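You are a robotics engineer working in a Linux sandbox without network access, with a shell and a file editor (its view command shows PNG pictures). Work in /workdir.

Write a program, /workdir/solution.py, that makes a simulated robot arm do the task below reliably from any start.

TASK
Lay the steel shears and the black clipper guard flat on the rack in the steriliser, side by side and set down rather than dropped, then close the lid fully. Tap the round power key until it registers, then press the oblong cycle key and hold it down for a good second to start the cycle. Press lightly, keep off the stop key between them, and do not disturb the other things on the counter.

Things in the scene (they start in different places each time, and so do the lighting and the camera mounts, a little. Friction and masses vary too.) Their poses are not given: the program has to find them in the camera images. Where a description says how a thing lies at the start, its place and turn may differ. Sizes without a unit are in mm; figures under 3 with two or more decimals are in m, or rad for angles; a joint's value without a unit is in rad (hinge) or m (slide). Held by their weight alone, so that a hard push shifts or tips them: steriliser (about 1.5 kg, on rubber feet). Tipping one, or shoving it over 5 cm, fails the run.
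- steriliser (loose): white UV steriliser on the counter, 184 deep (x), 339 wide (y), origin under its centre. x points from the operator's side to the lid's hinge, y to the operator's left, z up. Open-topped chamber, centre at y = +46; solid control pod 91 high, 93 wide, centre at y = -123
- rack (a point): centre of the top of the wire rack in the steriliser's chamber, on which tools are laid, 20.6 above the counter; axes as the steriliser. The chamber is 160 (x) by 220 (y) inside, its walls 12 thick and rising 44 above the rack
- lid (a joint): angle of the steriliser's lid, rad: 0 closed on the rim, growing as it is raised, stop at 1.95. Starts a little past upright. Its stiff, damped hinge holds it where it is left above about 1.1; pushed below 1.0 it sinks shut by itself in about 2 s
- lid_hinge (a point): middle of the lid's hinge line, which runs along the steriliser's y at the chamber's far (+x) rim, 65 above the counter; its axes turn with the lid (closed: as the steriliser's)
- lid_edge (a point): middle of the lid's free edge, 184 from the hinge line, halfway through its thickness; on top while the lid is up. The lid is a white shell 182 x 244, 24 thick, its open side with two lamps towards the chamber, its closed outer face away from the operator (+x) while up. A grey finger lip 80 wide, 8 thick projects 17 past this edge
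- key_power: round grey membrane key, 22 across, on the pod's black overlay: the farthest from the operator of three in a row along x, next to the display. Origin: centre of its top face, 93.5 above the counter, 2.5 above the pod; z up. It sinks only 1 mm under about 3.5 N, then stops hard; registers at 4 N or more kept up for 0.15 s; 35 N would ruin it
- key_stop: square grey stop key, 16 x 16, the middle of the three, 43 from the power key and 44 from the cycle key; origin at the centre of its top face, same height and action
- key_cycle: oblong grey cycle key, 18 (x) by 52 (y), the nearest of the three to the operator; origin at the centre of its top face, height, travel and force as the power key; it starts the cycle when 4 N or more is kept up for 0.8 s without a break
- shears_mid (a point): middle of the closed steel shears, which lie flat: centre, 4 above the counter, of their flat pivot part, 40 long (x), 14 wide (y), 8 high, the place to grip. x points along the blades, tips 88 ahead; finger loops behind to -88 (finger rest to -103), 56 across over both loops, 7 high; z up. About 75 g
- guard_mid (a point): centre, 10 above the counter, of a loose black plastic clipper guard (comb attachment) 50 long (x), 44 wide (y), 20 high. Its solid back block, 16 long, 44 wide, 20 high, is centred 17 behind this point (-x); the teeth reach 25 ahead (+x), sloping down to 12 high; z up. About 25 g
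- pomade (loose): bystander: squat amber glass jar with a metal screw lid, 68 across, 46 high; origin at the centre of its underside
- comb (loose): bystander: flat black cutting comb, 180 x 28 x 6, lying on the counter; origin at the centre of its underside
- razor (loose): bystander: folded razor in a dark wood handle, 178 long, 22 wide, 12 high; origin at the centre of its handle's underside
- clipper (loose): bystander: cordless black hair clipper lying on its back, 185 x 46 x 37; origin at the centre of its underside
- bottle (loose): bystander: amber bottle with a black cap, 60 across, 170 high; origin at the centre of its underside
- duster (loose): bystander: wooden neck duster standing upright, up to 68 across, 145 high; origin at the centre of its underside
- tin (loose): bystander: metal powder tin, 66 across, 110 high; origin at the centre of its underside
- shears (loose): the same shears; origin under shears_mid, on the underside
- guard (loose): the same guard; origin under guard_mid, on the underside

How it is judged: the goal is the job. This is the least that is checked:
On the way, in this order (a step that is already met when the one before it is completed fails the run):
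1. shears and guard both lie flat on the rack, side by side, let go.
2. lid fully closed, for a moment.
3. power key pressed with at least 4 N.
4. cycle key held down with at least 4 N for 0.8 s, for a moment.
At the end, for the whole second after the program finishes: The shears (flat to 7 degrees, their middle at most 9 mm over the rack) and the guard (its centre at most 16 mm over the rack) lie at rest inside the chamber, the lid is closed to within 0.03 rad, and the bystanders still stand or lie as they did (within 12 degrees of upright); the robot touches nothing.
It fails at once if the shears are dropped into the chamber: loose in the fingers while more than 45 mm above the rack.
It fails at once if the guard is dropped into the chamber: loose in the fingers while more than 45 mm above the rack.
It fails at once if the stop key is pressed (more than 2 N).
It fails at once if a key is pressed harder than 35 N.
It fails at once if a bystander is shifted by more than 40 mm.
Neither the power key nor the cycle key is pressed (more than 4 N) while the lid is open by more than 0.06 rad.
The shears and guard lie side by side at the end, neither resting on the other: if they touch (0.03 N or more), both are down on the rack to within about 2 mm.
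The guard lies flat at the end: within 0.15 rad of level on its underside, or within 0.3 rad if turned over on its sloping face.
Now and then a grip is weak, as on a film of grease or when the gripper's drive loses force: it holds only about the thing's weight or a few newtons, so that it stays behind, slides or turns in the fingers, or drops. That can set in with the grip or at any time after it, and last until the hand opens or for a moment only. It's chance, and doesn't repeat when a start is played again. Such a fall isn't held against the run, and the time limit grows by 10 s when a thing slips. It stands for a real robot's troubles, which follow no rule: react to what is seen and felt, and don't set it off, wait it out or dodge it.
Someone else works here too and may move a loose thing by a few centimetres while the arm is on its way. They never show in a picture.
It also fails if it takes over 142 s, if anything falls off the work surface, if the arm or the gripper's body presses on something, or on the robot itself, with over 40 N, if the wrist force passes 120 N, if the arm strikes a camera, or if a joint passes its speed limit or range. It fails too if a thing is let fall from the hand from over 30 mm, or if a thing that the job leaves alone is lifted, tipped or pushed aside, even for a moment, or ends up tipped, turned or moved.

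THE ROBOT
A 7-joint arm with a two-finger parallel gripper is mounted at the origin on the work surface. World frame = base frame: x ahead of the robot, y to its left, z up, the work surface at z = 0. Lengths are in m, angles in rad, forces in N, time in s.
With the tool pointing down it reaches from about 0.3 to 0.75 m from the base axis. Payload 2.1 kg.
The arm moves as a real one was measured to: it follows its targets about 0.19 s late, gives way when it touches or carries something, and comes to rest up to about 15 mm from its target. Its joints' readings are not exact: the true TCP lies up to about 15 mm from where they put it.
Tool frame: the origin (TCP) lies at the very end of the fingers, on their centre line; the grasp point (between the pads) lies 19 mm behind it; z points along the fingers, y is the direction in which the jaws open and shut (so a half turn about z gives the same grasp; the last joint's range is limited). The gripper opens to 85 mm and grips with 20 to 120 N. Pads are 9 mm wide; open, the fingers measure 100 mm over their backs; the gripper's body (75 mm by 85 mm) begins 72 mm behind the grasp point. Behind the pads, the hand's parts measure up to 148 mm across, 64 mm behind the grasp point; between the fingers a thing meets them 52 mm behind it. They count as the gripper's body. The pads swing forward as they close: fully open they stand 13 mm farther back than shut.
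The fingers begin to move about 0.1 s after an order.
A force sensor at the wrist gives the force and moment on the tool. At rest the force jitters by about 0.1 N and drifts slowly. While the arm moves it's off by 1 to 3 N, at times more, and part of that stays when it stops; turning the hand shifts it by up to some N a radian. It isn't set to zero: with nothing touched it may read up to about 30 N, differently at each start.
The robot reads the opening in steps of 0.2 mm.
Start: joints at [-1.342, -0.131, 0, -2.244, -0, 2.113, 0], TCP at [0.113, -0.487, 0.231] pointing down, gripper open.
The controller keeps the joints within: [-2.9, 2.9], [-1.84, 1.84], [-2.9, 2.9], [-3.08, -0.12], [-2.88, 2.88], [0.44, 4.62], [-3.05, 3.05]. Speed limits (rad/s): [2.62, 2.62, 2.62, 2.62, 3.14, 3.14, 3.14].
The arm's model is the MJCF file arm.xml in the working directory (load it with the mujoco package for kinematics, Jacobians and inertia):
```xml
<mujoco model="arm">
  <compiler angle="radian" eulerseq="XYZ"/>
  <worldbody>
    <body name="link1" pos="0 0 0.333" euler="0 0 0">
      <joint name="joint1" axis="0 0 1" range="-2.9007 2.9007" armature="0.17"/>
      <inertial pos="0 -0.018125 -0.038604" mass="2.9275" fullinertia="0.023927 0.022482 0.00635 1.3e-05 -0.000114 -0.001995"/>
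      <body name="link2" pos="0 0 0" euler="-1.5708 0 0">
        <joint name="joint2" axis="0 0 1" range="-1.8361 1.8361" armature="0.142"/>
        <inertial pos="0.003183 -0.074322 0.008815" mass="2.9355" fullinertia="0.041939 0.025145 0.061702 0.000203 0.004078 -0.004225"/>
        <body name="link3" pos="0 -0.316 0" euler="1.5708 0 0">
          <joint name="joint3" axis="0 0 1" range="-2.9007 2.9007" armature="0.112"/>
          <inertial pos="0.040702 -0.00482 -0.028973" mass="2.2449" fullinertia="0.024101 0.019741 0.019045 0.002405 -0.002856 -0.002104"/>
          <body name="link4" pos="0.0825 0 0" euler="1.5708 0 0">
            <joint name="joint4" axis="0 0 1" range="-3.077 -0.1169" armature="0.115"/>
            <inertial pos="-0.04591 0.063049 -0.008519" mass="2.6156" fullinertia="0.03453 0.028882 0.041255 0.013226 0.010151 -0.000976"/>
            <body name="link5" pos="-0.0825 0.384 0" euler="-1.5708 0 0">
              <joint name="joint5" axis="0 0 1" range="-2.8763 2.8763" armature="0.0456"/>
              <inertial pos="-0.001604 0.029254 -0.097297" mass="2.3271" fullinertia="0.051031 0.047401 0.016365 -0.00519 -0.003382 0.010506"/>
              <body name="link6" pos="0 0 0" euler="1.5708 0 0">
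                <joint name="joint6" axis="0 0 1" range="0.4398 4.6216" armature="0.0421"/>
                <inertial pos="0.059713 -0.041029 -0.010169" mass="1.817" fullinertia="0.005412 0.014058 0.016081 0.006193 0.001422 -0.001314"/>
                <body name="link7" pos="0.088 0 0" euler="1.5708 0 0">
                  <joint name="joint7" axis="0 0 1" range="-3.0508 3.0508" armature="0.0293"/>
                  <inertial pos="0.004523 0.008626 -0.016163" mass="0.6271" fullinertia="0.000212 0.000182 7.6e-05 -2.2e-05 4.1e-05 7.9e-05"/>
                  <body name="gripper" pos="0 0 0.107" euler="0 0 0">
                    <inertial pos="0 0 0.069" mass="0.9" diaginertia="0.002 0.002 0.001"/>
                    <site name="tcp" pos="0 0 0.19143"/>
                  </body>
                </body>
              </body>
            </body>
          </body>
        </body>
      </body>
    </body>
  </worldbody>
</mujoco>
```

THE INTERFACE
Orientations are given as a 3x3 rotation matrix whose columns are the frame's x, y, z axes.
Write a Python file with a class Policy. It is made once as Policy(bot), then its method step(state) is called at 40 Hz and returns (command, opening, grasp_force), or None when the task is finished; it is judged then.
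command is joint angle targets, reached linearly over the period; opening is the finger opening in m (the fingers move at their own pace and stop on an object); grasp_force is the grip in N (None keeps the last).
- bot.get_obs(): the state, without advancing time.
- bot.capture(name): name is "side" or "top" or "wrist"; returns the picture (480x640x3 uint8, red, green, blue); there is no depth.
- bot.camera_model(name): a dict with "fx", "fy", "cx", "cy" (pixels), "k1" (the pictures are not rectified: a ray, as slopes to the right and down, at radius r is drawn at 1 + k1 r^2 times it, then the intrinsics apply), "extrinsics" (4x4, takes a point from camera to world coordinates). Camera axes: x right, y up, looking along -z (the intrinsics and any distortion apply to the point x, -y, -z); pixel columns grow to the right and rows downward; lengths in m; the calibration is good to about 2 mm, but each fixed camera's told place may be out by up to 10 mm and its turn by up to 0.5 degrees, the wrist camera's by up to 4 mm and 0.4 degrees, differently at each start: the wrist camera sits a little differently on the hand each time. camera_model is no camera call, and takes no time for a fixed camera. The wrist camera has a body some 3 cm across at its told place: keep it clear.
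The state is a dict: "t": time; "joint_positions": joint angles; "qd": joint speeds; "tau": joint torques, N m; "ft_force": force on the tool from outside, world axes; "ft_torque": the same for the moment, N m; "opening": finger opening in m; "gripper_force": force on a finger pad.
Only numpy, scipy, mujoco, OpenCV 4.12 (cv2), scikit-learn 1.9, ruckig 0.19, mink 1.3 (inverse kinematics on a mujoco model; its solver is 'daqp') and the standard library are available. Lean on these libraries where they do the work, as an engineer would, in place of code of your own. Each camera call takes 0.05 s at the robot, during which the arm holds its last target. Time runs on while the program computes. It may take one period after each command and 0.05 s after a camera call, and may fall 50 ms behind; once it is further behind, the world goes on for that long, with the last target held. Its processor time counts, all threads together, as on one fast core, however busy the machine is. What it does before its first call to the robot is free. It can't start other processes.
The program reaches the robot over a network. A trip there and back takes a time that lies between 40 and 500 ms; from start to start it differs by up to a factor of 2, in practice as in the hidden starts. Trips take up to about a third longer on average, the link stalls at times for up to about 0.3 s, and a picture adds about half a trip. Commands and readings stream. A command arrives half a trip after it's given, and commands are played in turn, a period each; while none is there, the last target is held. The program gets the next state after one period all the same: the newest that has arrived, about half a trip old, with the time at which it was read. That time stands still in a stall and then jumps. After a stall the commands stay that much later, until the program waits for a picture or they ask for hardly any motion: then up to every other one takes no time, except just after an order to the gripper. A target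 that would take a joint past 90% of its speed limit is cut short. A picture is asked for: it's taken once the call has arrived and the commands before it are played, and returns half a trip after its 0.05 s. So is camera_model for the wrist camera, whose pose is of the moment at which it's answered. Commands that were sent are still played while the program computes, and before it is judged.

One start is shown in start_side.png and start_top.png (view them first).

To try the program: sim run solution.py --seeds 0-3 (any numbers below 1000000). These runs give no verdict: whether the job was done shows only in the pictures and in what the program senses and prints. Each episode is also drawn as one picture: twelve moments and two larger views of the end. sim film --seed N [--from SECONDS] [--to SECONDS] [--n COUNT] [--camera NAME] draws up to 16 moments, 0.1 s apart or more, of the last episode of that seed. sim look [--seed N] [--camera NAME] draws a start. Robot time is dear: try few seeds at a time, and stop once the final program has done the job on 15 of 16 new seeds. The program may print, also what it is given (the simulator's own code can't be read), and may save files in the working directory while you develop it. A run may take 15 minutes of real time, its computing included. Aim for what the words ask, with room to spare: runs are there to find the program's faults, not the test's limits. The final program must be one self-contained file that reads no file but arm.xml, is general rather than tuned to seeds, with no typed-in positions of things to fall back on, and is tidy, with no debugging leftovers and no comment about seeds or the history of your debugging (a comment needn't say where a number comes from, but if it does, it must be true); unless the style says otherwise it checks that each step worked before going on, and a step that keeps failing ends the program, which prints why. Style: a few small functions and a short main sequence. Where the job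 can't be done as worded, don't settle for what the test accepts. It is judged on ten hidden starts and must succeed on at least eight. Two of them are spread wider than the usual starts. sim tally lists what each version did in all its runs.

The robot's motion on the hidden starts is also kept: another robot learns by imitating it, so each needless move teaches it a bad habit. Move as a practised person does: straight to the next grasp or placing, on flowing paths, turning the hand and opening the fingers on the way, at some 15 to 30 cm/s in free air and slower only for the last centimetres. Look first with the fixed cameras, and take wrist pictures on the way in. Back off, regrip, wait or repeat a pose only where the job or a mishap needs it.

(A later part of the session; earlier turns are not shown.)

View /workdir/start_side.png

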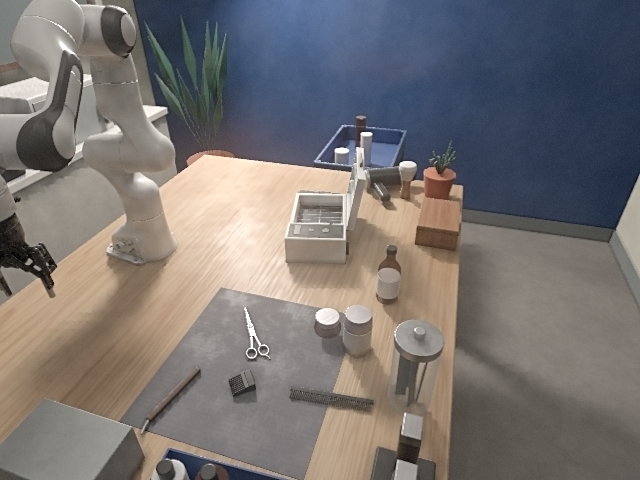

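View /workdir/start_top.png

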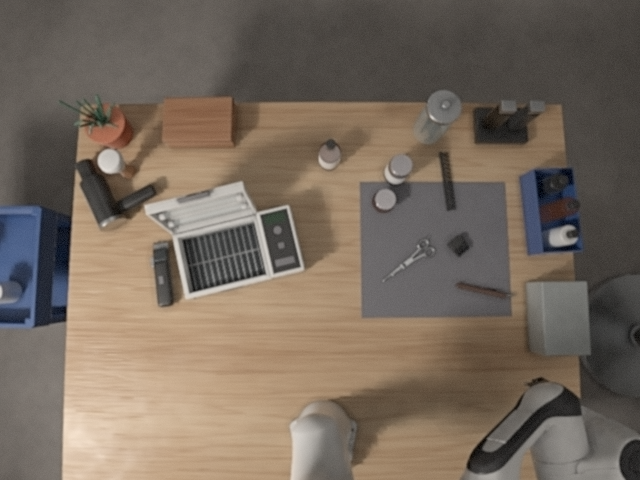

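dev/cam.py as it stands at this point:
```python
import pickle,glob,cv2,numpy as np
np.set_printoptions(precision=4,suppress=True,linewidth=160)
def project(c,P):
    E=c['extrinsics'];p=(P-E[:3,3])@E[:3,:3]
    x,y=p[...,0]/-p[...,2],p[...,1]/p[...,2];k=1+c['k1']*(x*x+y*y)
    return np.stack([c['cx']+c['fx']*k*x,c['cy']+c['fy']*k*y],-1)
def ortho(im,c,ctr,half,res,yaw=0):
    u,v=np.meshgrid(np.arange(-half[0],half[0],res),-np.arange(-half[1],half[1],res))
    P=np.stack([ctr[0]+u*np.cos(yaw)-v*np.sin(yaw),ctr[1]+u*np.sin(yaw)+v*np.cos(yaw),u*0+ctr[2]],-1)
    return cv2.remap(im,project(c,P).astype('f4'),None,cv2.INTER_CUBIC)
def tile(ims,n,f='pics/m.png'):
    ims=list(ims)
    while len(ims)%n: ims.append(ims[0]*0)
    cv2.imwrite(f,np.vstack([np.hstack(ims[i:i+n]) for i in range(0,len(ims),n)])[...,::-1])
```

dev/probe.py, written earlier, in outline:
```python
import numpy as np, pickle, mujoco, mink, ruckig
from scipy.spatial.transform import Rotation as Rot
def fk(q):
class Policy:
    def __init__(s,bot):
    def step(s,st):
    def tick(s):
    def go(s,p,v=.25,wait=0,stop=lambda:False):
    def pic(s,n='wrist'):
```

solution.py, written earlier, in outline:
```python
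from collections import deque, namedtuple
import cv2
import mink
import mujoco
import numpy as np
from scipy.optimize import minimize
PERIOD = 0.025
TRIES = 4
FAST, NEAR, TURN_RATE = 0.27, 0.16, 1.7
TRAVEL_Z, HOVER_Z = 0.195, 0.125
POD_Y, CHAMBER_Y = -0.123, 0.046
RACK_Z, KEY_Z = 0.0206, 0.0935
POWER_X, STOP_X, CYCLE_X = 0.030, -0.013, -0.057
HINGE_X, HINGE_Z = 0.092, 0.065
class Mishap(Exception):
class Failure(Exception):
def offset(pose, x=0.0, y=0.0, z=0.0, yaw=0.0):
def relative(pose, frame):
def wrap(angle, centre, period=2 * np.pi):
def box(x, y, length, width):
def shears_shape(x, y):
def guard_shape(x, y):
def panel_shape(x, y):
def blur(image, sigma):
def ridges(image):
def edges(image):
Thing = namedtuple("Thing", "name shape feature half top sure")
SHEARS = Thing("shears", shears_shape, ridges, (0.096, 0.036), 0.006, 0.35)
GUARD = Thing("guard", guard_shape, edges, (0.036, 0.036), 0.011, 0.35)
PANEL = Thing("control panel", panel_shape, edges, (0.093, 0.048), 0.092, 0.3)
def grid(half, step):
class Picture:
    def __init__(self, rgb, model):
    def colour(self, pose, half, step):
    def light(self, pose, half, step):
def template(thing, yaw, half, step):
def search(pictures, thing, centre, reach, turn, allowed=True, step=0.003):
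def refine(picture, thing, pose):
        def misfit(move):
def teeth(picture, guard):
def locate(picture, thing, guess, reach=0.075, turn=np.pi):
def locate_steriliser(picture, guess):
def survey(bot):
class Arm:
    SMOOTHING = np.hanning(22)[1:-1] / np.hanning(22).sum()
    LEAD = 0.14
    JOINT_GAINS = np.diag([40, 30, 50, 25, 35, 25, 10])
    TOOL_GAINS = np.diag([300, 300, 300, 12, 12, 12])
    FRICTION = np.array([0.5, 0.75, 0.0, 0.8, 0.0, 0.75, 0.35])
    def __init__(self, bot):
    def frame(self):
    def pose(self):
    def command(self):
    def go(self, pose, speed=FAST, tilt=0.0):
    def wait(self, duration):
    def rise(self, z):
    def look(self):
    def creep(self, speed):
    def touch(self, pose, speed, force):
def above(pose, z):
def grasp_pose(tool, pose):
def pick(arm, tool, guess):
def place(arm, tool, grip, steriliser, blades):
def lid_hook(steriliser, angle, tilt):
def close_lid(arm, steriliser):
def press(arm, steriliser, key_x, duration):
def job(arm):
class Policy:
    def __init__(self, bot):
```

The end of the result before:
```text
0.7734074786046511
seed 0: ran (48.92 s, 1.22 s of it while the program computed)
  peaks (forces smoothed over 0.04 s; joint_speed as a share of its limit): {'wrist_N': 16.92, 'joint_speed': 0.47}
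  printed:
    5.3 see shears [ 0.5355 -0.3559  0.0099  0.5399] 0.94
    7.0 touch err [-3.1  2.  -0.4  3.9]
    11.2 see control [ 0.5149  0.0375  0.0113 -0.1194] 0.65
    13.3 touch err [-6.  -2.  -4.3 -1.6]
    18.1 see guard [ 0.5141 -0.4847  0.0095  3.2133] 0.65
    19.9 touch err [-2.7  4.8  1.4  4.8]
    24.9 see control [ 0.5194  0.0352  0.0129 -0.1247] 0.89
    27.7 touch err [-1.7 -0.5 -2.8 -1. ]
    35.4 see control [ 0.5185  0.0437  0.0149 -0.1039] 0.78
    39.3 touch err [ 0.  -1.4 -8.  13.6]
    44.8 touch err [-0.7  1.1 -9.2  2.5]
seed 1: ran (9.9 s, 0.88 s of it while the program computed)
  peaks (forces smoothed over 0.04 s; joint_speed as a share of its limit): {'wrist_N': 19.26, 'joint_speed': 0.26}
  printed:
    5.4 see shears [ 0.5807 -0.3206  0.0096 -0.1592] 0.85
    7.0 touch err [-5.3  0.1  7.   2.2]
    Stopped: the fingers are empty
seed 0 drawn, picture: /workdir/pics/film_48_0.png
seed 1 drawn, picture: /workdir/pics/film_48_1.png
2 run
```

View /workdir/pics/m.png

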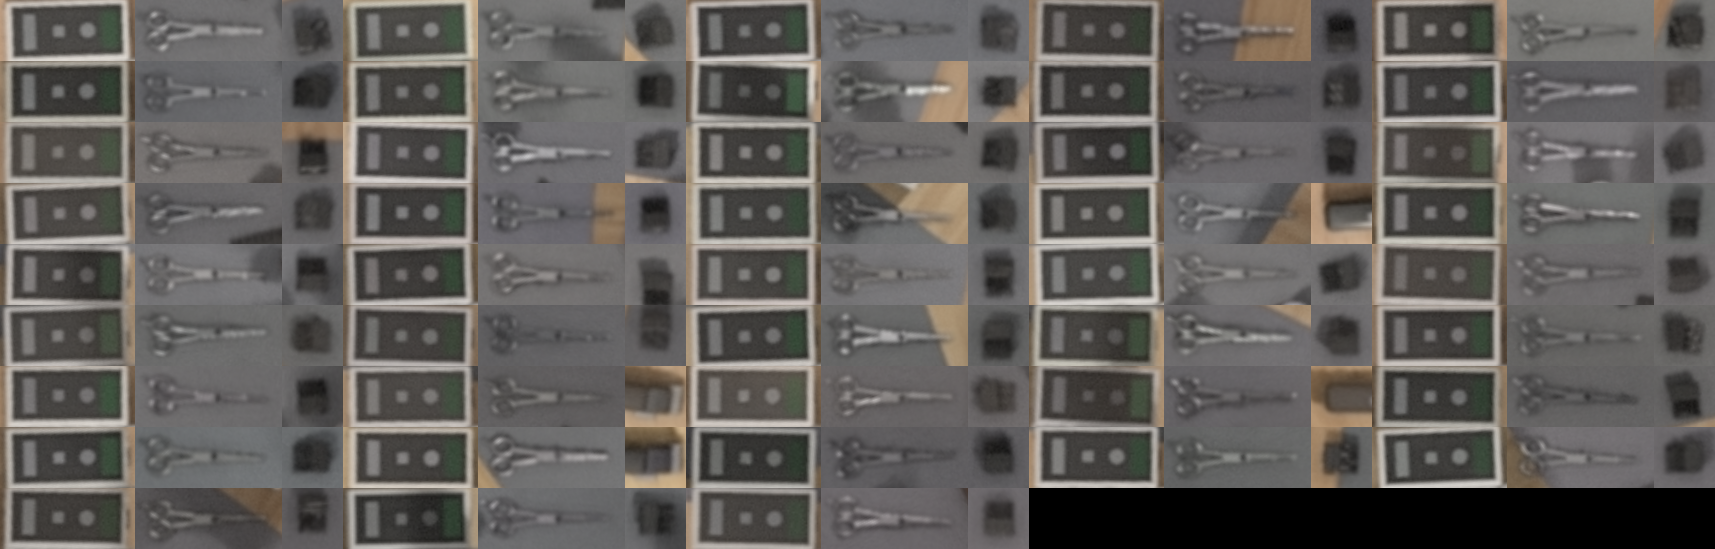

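View /workdir/pics/film_48_0.png

```bash
cd /workdir; cat > dev/show.py <<'E'
import sys;sys.path.insert(0,'.')
from cam import *
from solution import *
ims=[]
for a in sys.argv[1:]:
    s,*ks=a.split(':');L=pickle.load(open(f'data/r{s}.pkl','rb'))
    for k,(im,c,_) in enumerate(L['pics']):
        if (ks and str(k) not in ks and str(k-len(L['pics'])) not in ks) or (not ks and k<2):continue
        im=im.copy()
        for kk,n,p,sc in L['loc']:
            if kk==k:
                th=[t for t in globals().values() if isinstance(t,Thing) and t.name==n][0];x,y=grid(th.half,.0005);m=abs(th.shape(x*1e3,y*1e3))<.26
                for u,v in project(c,np.array([offset(p,a,b,th.top)[:3] for a,b in zip(x[m][::3],y[m][::3])])).round().astype(int):cv2.circle(im,(u,v),0,(255,0,0))
        cv2.putText(im,f'{s}:{k}',(5,20),0,.7,(255,255,0),2);ims.append(im)
if len(ims)>12:tile([cv2.resize(i,(448,336),interpolation=cv2.INTER_AREA) for i in ims],4)
else:tile(ims,3)
E
cat > dev/lg.py <<'E'
import sys
from cam import *
from probe import fk
L=pickle.load(open(f'data/r{sys.argv[1]}.pkl','rb'))['log'];a,b,n=map(float,sys.argv[2:5])
for i,(r,q,st,qp,o) in enumerate(L):
    if a<=st['t']<=b and i%n==0:
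        p=fk(st['joint_positions']);print(i,'%.2f'%st['t'],'ref',(r[:3]*1e3).round(1),'is',(p[:3]*1e3).round(1),'F',(st['ft_force']-L[0][2]['ft_force']).round(1),'%.0f %.1f %.0f'%(o*1e3,st['opening']*1e3,st['gripper_force']))
E
python dev/show.py 0 1; python dev/lg.py 1 5.4 10 3; python dev/lg.py 0 5.5 9.5 5;python dev/lg.py 0 35.5 47 6
```

View /workdir/pics/m.png

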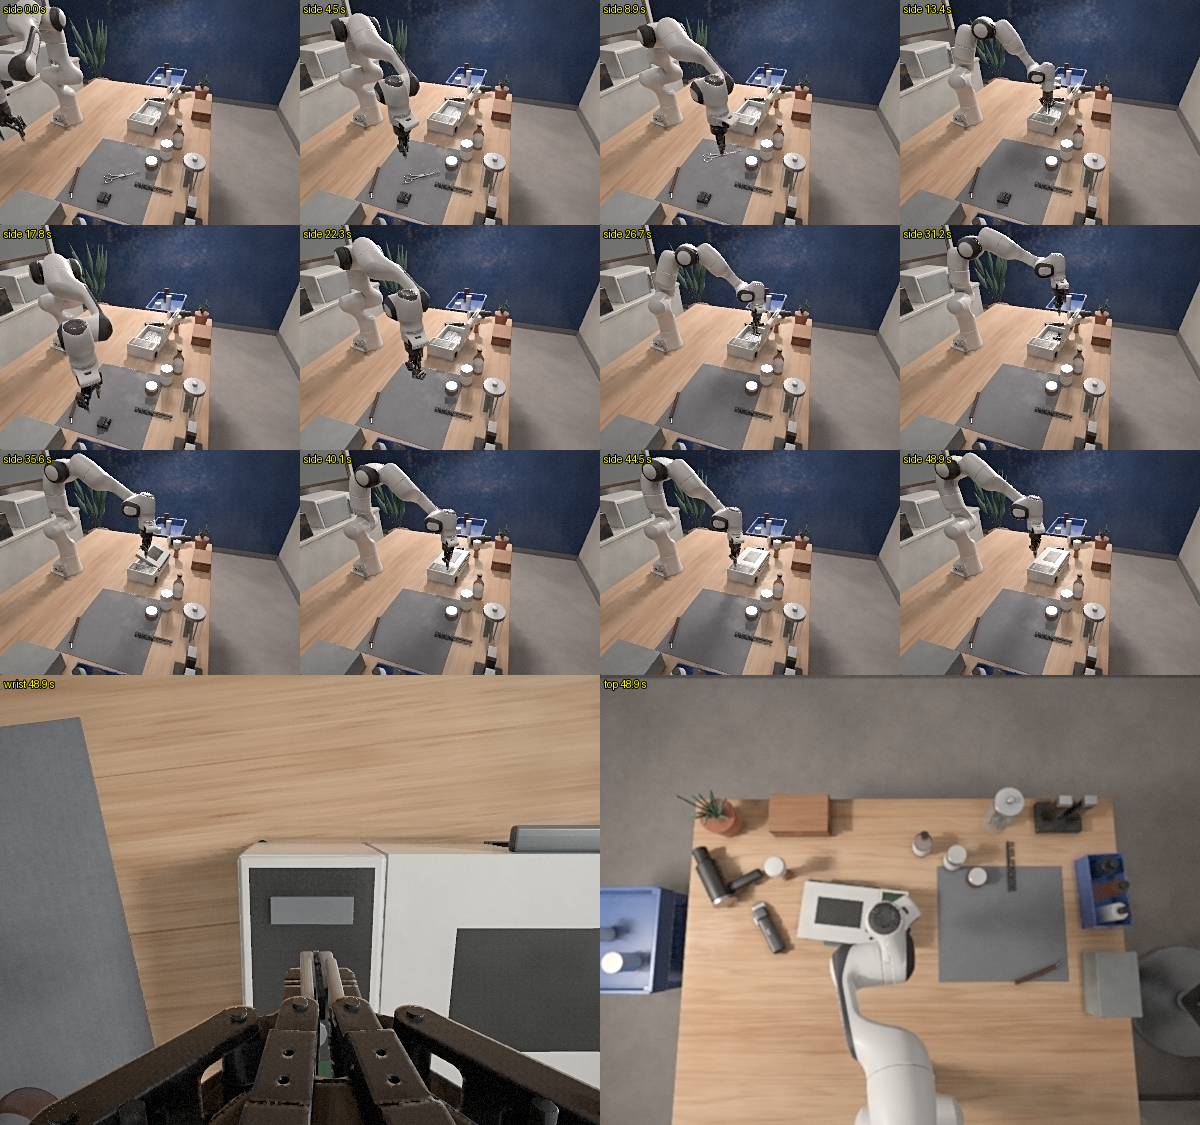

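```text
99 5.48 ref [ 555.3 -284.5  125. ] is [ 557.8 -284.4  120.3] F [0.3 0.8 0. ] 38 38.0 0
102 5.57 ref [ 555.6 -284.8  124.4] is [ 557.8 -284.4  120.3] F [0.5 0.7 0.4] 38 38.0 0
105 5.63 ref [ 556.6 -286.3  122.2] is [ 557.8 -284.4  120.3] F [0.3 0.4 0.2] 38 38.0 0
108 5.68 ref [ 558.7 -289.3  117.6] is [ 557.8 -284.4  120.3] F [0.3 0.5 0.1] 38 38.0 0
111 5.76 ref [ 562.  -293.9  110.5] is [ 557.8 -284.4  120.3] F [0.2 0.6 0. ] 38 38.0 0
114 5.87 ref [ 565.9 -299.5  101.9] is [ 557.8 -284.4  120.3] F [0.5 0.5 0.2] 38 38.0 0
117 5.94 ref [ 570.1 -305.5   92.7] is [ 557.8 -284.4  120.3] F [0.1 0.6 0.2] 38 38.0 0
120 6.02 ref [ 574.1 -311.1   83.3] is [ 557.8 -284.4  120.3] F [0.2 0.6 0.1] 38 38.0 0
123 6.10 ref [ 577.3 -315.7   73.5] is [ 557.8 -284.4  120.3] F [0.1 0.4 0.3] 38 38.0 0
126 6.17 ref [ 579.4 -318.7   63.1] is [ 557.7 -284.6  120.2] F [0.1 0.6 0.5] 38 38.0 0
129 6.25 ref [ 580.4 -320.1   52.1] is [ 557.4 -285.7  119. ] F [0.  1.4 1.3] 38 38.0 0
132 6.30 ref [ 580.7 -320.5   40.8] is [ 557.7 -287.5  116.9] F [0.2 0.9 0.5] 38 38.0 0
135 6.38 ref [ 580.7 -320.6   30.3] is [ 559.1 -291.8  111.3] F [-0.9  1.5  0.7] 38 38.0 0
138 6.47 ref [ 580.7 -320.6   22.1] is [ 562.5 -300.    99.3] F [ 0.5  0.2 -0.3] 38 38.0 0
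141 6.53 ref [ 580.7 -320.6   16.8] is [ 565.  -305.2   90.8] F [0.2 0.6 0.3] 38 38.0 0
144 6.60 ref [ 580.7 -320.6   14. ] is [ 568.  -311.    80.4] F [ 0.   0.3 -0.5] 38 38.0 0
147 6.67 ref [ 580.7 -320.6   12.6] is [ 570.9 -315.9   69.9] F [-0.2 -0.9  0.8] 38 38.0 0
150 6.74 ref [ 580.7 -320.6   11.5] is [ 573.6 -319.6   57.7] F [ 0.5 -1.4  1.1] 38 38.0 0
153 6.83 ref [ 580.7 -320.6   10.5] is [ 575.3 -321.2   44. ] F [ 0.3  0.2 -1.1] 38 38.0 0
156 6.90 ref [ 580.7 -320.6    9.4] is [ 575.7 -321.1   31.5] F [ 0.3  0.1 -0.7] 38 38.0 0
159 6.99 ref [ 580.7 -320.6    8.4] is [ 575.5 -320.6   17.7] F [ 0.2  0.2 -0.8] 38 38.0 0
162 7.08 ref [ 580.7 -320.6    8.5] is [ 577.2 -321.1   15.5] F [0.1 0.6 3.7] 38 38.0 0
165 7.15 ref [ 580.7 -320.6    9.4] is [ 578.  -321.5   15.4] F [-0.2  1.1  6.2] 38 38.0 4
168 7.20 ref [ 580.7 -320.6   11.3] is [ 578.3 -321.6   15.3] F [-1.7  1.   6. ] 38 38.0 3
171 7.28 ref [ 580.7 -320.6   13.8] is [ 578.4 -321.7   15.5] F [-1.   0.6  4.9] 38 38.0 3
174 7.36 ref [ 580.7 -320.6   16. ] is [ 578.4 -321.7   15.5] F [-1.2  0.7  5.1] 0 38.0 2
177 7.44 ref [ 580.7 -320.6   17.2] is [ 578.4 -321.6   15.5] F [-1.3  0.7  5.2] 0 38.0 2
180 7.52 ref [ 580.7 -320.6   17.5] is [ 578.4 -321.6   15.4] F [-1.2  0.7  5.7] 0 38.0 3
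183 7.57 ref [ 580.7 -320.6   17.5] is [ 578.4 -321.6   15.4] F [-1.4  0.6  5.8] 0 38.0 3
186 7.64 ref [ 580.7 -320.6   17.5] is [ 578.4 -321.7   15.4] F [-1.5  0.5  5.4] 0 38.0 3
189 7.72 ref [ 580.7 -320.6   17.6] is [ 578.5 -321.7   15.6] F [-0.6  0.4  2.5] 0 38.0 1
192 7.80 ref [ 580.7 -320.6   18.2] is [ 578.5 -321.7   15.8] F [-0.3  0.1  0.9] 0 38.0 0
195 7.88 ref [ 580.7 -320.6   21.5] is [ 578.5 -321.6   15.9] F [ 0.1  0.3 -0.1] 0 38.0 0
198 7.95 ref [ 580.7 -320.6   29.7] is [ 578.5 -321.6   16.4] F [0.5 1.2 1.4] 0 32.1 1
201 8.03 ref [ 580.7 -320.6   43.5] is [ 578.8 -321.3   17.4] F [0.  0.9 0.4] 0 20.8 0
204 8.12 ref [ 580.7 -320.6   61.5] is [ 579.  -321.3   17.6] F [0.1 0.3 0. ] 0 7.2 0
100 5.62 ref [ 526.1 -352.7  118.3] is [ 526.9 -352.3  120. ] F [-0.7 -0.5  0. ] 38 38.0 0
105 5.73 ref [ 528.8 -353.6  104.4] is [ 526.9 -352.3  120. ] F [-0.5 -0.7  0.3] 38 38.0 0
110 5.84 ref [ 532.2 -354.8   86.4] is [ 526.9 -352.3  120. ] F [-0.3 -0.7 -0. ] 38 38.0 0
115 5.99 ref [ 534.6 -355.6   67.8] is [ 526.9 -352.3  120. ] F [-0.5 -0.4 -0.2] 38 38.0 0
120 6.13 ref [ 535.5 -355.9   48.7] is [ 526.9 -352.3  119.7] F [-0.8 -0.5  0.5] 38 38.0 0
125 6.22 ref [ 535.5 -355.9   30.7] is [ 527.5 -352.7  116.6] F [-1.2 -1.2  1.2] 38 38.0 0
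130 6.37 ref [ 535.5 -355.9   18.6] is [ 530.  -354.   100.6] F [-1.2 -1.2  0.6] 38 38.0 0
135 6.48 ref [ 535.5 -355.9   13.8] is [ 531.9 -354.1   79.3] F [-1.6 -1.1 -0. ] 38 38.0 0
140 6.62 ref [ 535.5 -355.9   11.9] is [ 532.8 -354.    52.6] F [-1.  -0.5 -0. ] 38 38.0 0
145 6.71 ref [ 535.5 -355.9   10.2] is [ 533.2 -354.3   38.5] F [ 0.8 -0.5  0.7] 38 38.0 0
150 6.82 ref [ 535.5 -355.9    8.4] is [ 533.1 -354.2   22.2] F [-0.2 -1.  -0.6] 38 38.0 0
155 7.01 ref [ 535.5 -355.9    7.8] is [ 532.5 -354.     8.5] F [-0.8 -0.3  1. ] 38 38.0 0
160 7.11 ref [ 535.5 -355.9    8.6] is [ 533.  -354.3    8.9] F [-0.8 -0.1 -0.3] 38 38.0 0
165 7.26 ref [ 535.5 -355.9    9.9] is [ 533.  -354.3    8.7] F [-0.8 -0.6 -0.1] 0 38.0 0
170 7.38 ref [ 535.5 -355.9   10.5] is [ 532.9 -354.3    8. ] F [-0.7 -0.5  1.9] 0 38.0 1
175 7.49 ref [ 535.5 -355.9   10.5] is [ 533.  -354.4    8. ] F [-2.6  0.4  3.7] 0 38.0 2
180 7.62 ref [ 535.5 -355.9   10.5] is [ 533.  -354.4    8.1] F [-2.2  0.3  1.4] 0 38.0 1
185 7.75 ref [ 535.5 -355.9   13. ] is [ 533.2 -354.5    8.3] F [-0.7 -0.5 -0.2] 0 38.0 0
190 7.83 ref [ 535.5 -355.9   26.7] is [ 533.4 -354.6    8.6] F [-0.3 -1.3  0.9] 0 32.1 1
195 8.00 ref [ 535.5 -355.9   54.6] is [ 534.5 -355.3    9.9] F [-0.5 -0.6  0.1] 0 10.4 52
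200 8.13 ref [ 535.5 -355.4   87.7] is [ 534.5 -355.3    9.8] F [-0.3 -0.5 -0.9] 0 10.4 52
205 8.24 ref [ 534.9 -349.   117.6] is [ 534.6 -355.3    9.9] F [-0.6 -0.4 -0.4] 0 10.4 52
210 8.38 ref [ 533.3 -331.2  141. ] is [ 534.3 -355.2   12. ] F [-0.7 -1.1 -2.4] 0 10.4 52
215 8.51 ref [ 530.9 -305.9  160. ] is [ 534.  -354.9   28.3] F [-1.7  1.5 -3.4] 0 10.4 52
220 8.63 ref [ 528.5 -279.4  177.7] is [ 536.7 -356.6   64. ] F [ 0.2 -3.  -3.3] 0 10.4 52
225 8.69 ref [ 525.8 -250.8  190.2] is [ 538.2 -357.5   84.5] F [-0.5 -1.7 -1.1] 0 10.4 52
230 8.87 ref [ 522.9 -219.2  194.6] is [ 539.5 -350.   138.5] F [-1.6 -2.2 -0.6] 0 10.4 52
235 9.01 ref [ 519.8 -186.1  195. ] is [ 539.3 -323.6  162.4] F [-0.2 -1.7  1.3] 0 10.4 52
240 9.13 ref [ 516.8 -152.7  195. ] is [ 538.8 -290.2  174.9] F [ 0.2 -1.3 -0.1] 0 10.4 52
245 9.24 ref [ 513.7 -119.4  195. ] is [ 537.4 -262.   186. ] F [-0.1 -0.3 -1.5] 0 10.4 52
250 9.35 ref [510.6 -86.1 195. ] is [ 535.1 -235.5  195.3] F [ 0.6 -1.2  0.1] 0 10.4 52
255 9.45 ref [507.5 -52.8 195. ] is [ 531.5 -209.7  197.9] F [-0.3 -0.9  1.2] 0 10.4 52
1146 35.50 ref [539.3  32.8 192.5] is [541.   28.  187.3] F [-0.6 -0.5  0.4] 0 0.0 0
1152 35.68 ref [540.3  33.6 186.1] is [541.1  28.  187.6] F [-0.5 -0.4 -0.2] 0 0.0 0
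1158 35.82 ref [543.   35.9 168.6] is [541.1  28.  187.6] F [-0.6 -0.3 -0. ] 0 0.0 0
1164 35.99 ref [546.2  38.7 146.6] is [541.1  28.  187.6] F [-0.6 -0.4  0.1] 0 0.0 0
1170 36.09 ref [548.   40.3 127. ] is [541.   28.  187.4] F [-0.5 -0.3  0.4] 0 0.0 0
1176 36.24 ref [548.4  40.5 116.9] is [541.4  29.5 180.7] F [-1.3 -0.7  0.8] 0 0.0 0
1182 36.43 ref [548.4  40.5 114.5] is [543.5  34.5 151.8] F [-0.8 -0.2  0.1] 0 0.0 0
1188 36.59 ref [548.4  40.5 113.3] is [545.1  37.4 123.9] F [-0.5  0.9 -0.6] 0 0.0 0
1194 36.72 ref [548.4  40.5 112.1] is [545.7  37.8 108.9] F [-0.4 -0.3 -1.2] 0 0.0 0
1200 36.88 ref [548.4  40.5 110.9] is [545.8  37.8 103.9] F [-0.7 -0.4  0.5] 0 0.0 0
1206 37.03 ref [548.4  40.5 109.7] is [546.2  37.8 104.3] F [-0.2 -0.4  0. ] 0 0.0 0
1212 37.14 ref [548.4  40.5 108.5] is [546.5  37.8 104.5] F [-0.8 -0.1  0.1] 0 0.0 0
1218 37.29 ref [548.4  40.5 107.3] is [548.1  38.  105.8] F [-0.3 -0.3  0.2] 0 0.0 0
1224 37.48 ref [548.4  40.5 106.1] is [548.3  38.  106. ] F [-0.5 -0.4  0. ] 0 0.0 0
1230 37.63 ref [548.4  40.5 104.9] is [548.3  38.  105.9] F [-0.3 -0.4  0.1] 0 0.0 0
1236 37.77 ref [548.4  40.5 103.7] is [548.2  37.9 105.7] F [-0.5 -0.4  0.2] 0 0.0 0
1242 37.94 ref [548.4  40.5 102.5] is [548.  38. 105.] F [-0.5 -0.3  0.6] 0 0.0 0
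1248 38.04 ref [548.4  40.5 101.3] is [548.   38.2 104.4] F [-0.6 -0.1  0.3] 0 0.0 0
1254 38.22 ref [548.4  40.5 100.1] is [548.2  38.6 103. ] F [-0.4 -0.6  0.3] 0 0.0 0
1260 38.32 ref [548.4  40.5  98.9] is [548.2  38.9 102.2] F [-0.3 -0.1  0.3] 0 0.0 0
1266 38.52 ref [548.4  40.5  97.7] is [548.3  39.1 101.2] F [-0.8 -0.8  1.7] 0 0.0 1
1272 38.66 ref [548.4  40.5  96.5] is [548.3  39.1 101.2] F [-1.1 -0.7  1.8] 0 0.0 1
1278 38.83 ref [548.4  40.5  95.3] is [548.3  39.1 100.9] F [-1.3 -0.7  2.3] 0 0.0 1
1284 38.95 ref [548.4  40.5  94.1] is [548.3  39.1 100.7] F [-1.3 -0.7  2.9] 0 0.0 1
1290 39.05 ref [548.4  40.5  92.9] is [548.3  39.1 100.5] F [-1.5 -0.8  3.4] 0 0.0 2
1296 39.28 ref [548.4  40.5  92.1] is [548.3  39.1 100.4] F [-2.3 -0.9  4.6] 0 0.0 2
1302 39.43 ref [548.4  40.5  92.5] is [548.4  39.1 100.4] F [-2.4 -1.1  5.3] 0 0.0 3
1308 39.56 ref [548.4  40.5  99. ] is [548.4  39.1 100.4] F [-2.7 -1.1  5.8] 0 0.0 3
1314 39.68 ref [548.4  40.5 115.9] is [548.4  39.2 100.3] F [-2.8 -1.1  6.6] 0 0.0 3
1320 39.86 ref [548.4  40.5 130. ] is [548.4  39.2 100.3] F [-3.1 -1.2  6.9] 0 0.0 3
1326 40.04 ref [548.4  40.5 133.4] is [548.4  39.1 100.5] F [-2.1 -1.   3.1] 0 0.0 2
1332 40.17 ref [548.4  40.5 133.4] is [548.9  39.2 103.9] F [-0.4  0.2 -0.7] 0 0.0 0
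1338 40.96 ref [547.6  40.6 133.4] is [549.7  39.3 135.9] F [-0.4 -0.1  0.2] 0 0.0 0
1344 41.11 ref [538.9  41.5 133.4] is [549.8  39.3 135.9] F [-0.5 -0.1  0.2] 0 0.0 0
1350 41.23 ref [518.8  43.6 133.4] is [549.7  39.3 135.9] F [-0.6 -0.   0.2] 0 0.0 0
1356 41.42 ref [495.3  46.1 133.4] is [549.8  39.3 135.1] F [ 0.  -0.1  0. ] 0 0.0 0
1362 41.57 ref [474.   48.3 131.5] is [545.8  40.4 130.7] F [ 0.4 -1.   0.4] 0 0.0 0
1368 41.72 ref [463.3  49.4 123.2] is [531.1  43.8 126.7] F [ 0.1 -0.6 -0.6] 0 0.0 0
1374 41.86 ref [461.8  49.6 116.2] is [512.1  46.8 125.9] F [-1.2 -0.5  0.3] 0 0.0 0
1380 42.01 ref [461.8  49.6 114.3] is [489.4  49.  126.6] F [ 0.3 -0.4 -0.2] 0 0.0 0
1386 42.17 ref [461.8  49.6 113.1] is [467.8  51.2 125.2] F [-0.8 -0.7  0.9] 0 0.0 0
1392 42.32 ref [461.8  49.6 111.9] is [458.1  52.4 117.2] F [-0.8 -0.5  0.1] 0 0.0 0
1398 42.47 ref [461.8  49.6 110.7] is [456.9  52.3 110.5] F [-0.7 -0.2 -0.6] 0 0.0 0
1404 42.55 ref [461.8  49.6 109.5] is [456.9  52.3 109.6] F [-0.5 -0.   0. ] 0 0.0 0
1410 42.76 ref [461.8  49.6 108.3] is [457.3  52.4 109.7] F [-0.5 -0.1  0.1] 0 0.0 0
1416 42.87 ref [461.8  49.6 107.1] is [457.2  52.3 109.4] F [-0.2  0.1  0. ] 0 0.0 0
1422 43.03 ref [461.8  49.6 105.9] is [457.6  51.8 108.3] F [-0.5  0.1  0.5] 0 0.0 0
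1428 43.18 ref [461.8  49.6 104.7] is [458.5  51.4 107. ] F [-0.5  0.1  0.3] 0 0.0 0
1434 43.36 ref [461.8  49.6 103.5] is [459.2  51.  105.3] F [-0.5  0.2  0.2] 0 0.0 0
1440 43.50 ref [461.8  49.6 102.3] is [459.8  50.8 104.2] F [-0.4  0.   0.1] 0 0.0 0
1446 43.67 ref [461.8  49.6 101.1] is [460.4  50.6 102.9] F [-0.3 -0.3  0.2] 0 0.0 0
1452 43.79 ref [461.8  49.6  99.9] is [460.6  50.6 101.9] F [-0.6 -0.1  0.4] 0 0.0 0
1458 43.88 ref [461.8  49.6  98.7] is [460.8  50.6 101.2] F [-0.4 -0.4  0.2] 0 0.0 0
1464 44.12 ref [461.8  49.6  97.5] is [461.1  50.6 100. ] F [-1.3 -0.3  1.8] 0 0.0 1
1470 44.27 ref [461.8  49.6  96.3] is [461.1  50.6  99.9] F [-1.5 -0.2  1.8] 0 0.0 1
1476 44.42 ref [461.8  49.6  95.1] is [461.1  50.6  99.7] F [-2.  -0.3  2.4] 0 0.0 1
1482 44.54 ref [461.8  49.6  93.9] is [461.1  50.6  99.4] F [-2.  -0.3  2.9] 0 0.0 1
1488 44.67 ref [461.8  49.6  92.7] is [461.1  50.6  99.2] F [-2.6 -0.2  4. ] 0 0.0 2
1494 44.85 ref [461.8  49.6  92.3] is [461.2  50.6  99.2] F [-2.9  0.1  4.9] 0 0.0 2
1500 44.95 ref [461.8  49.6  92.3] is [461.1  50.6  99.2] F [-3.2 -0.1  5.4] 0 0.0 3
1506 45.11 ref [461.8  49.6  92.3] is [461.2  50.6  99.1] F [-3.7  0.1  6.2] 0 0.0 3
1512 45.27 ref [461.8  49.6  92.3] is [461.2  50.6  99.1] F [-4.1 -0.1  7.1] 0 0.0 4
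1518 45.47 ref [461.8  49.6  92.3] is [461.2  50.6  99.1] F [-4.2 -0.   7.4] 0 0.0 4
1524 45.56 ref [461.8  49.6  92.3] is [461.2  50.6  99.1] F [-4.2 -0.1  7.5] 0 0.0 4
1530 45.73 ref [461.8  49.6  92.3] is [461.2  50.6  99.1] F [-4.2  0.1  7.6] 0 0.0 4
1536 45.92 ref [461.8  49.6  93.1] is [461.2  50.6  99.1] F [-4.2  0.1  7.4] 0 0.0 4
1542 46.03 ref [461.8  49.6 101.4] is [461.1  50.6  99.1] F [-4.3 -0.1  7.4] 0 0.0 4
1548 46.14 ref [461.8  49.6 121.4] is [461.2  50.6  99.1] F [-4.3  0.2  7.5] 0 0.0 4
1554 46.27 ref [461.8  49.6 145.7] is [461.2  50.6  99.1] F [-4.1  0.   7.6] 0 0.0 4
1560 46.49 ref [461.8  49.6 158.7] is [461.2  50.6 100.1] F [-2.   0.9  0.3] 0 0.0 1
1566 46.64 ref [461.8  49.6 160. ] is [463.9  50.5 108.6] F [-0.1 -0.1 -0.5] 0 0.0 0
```

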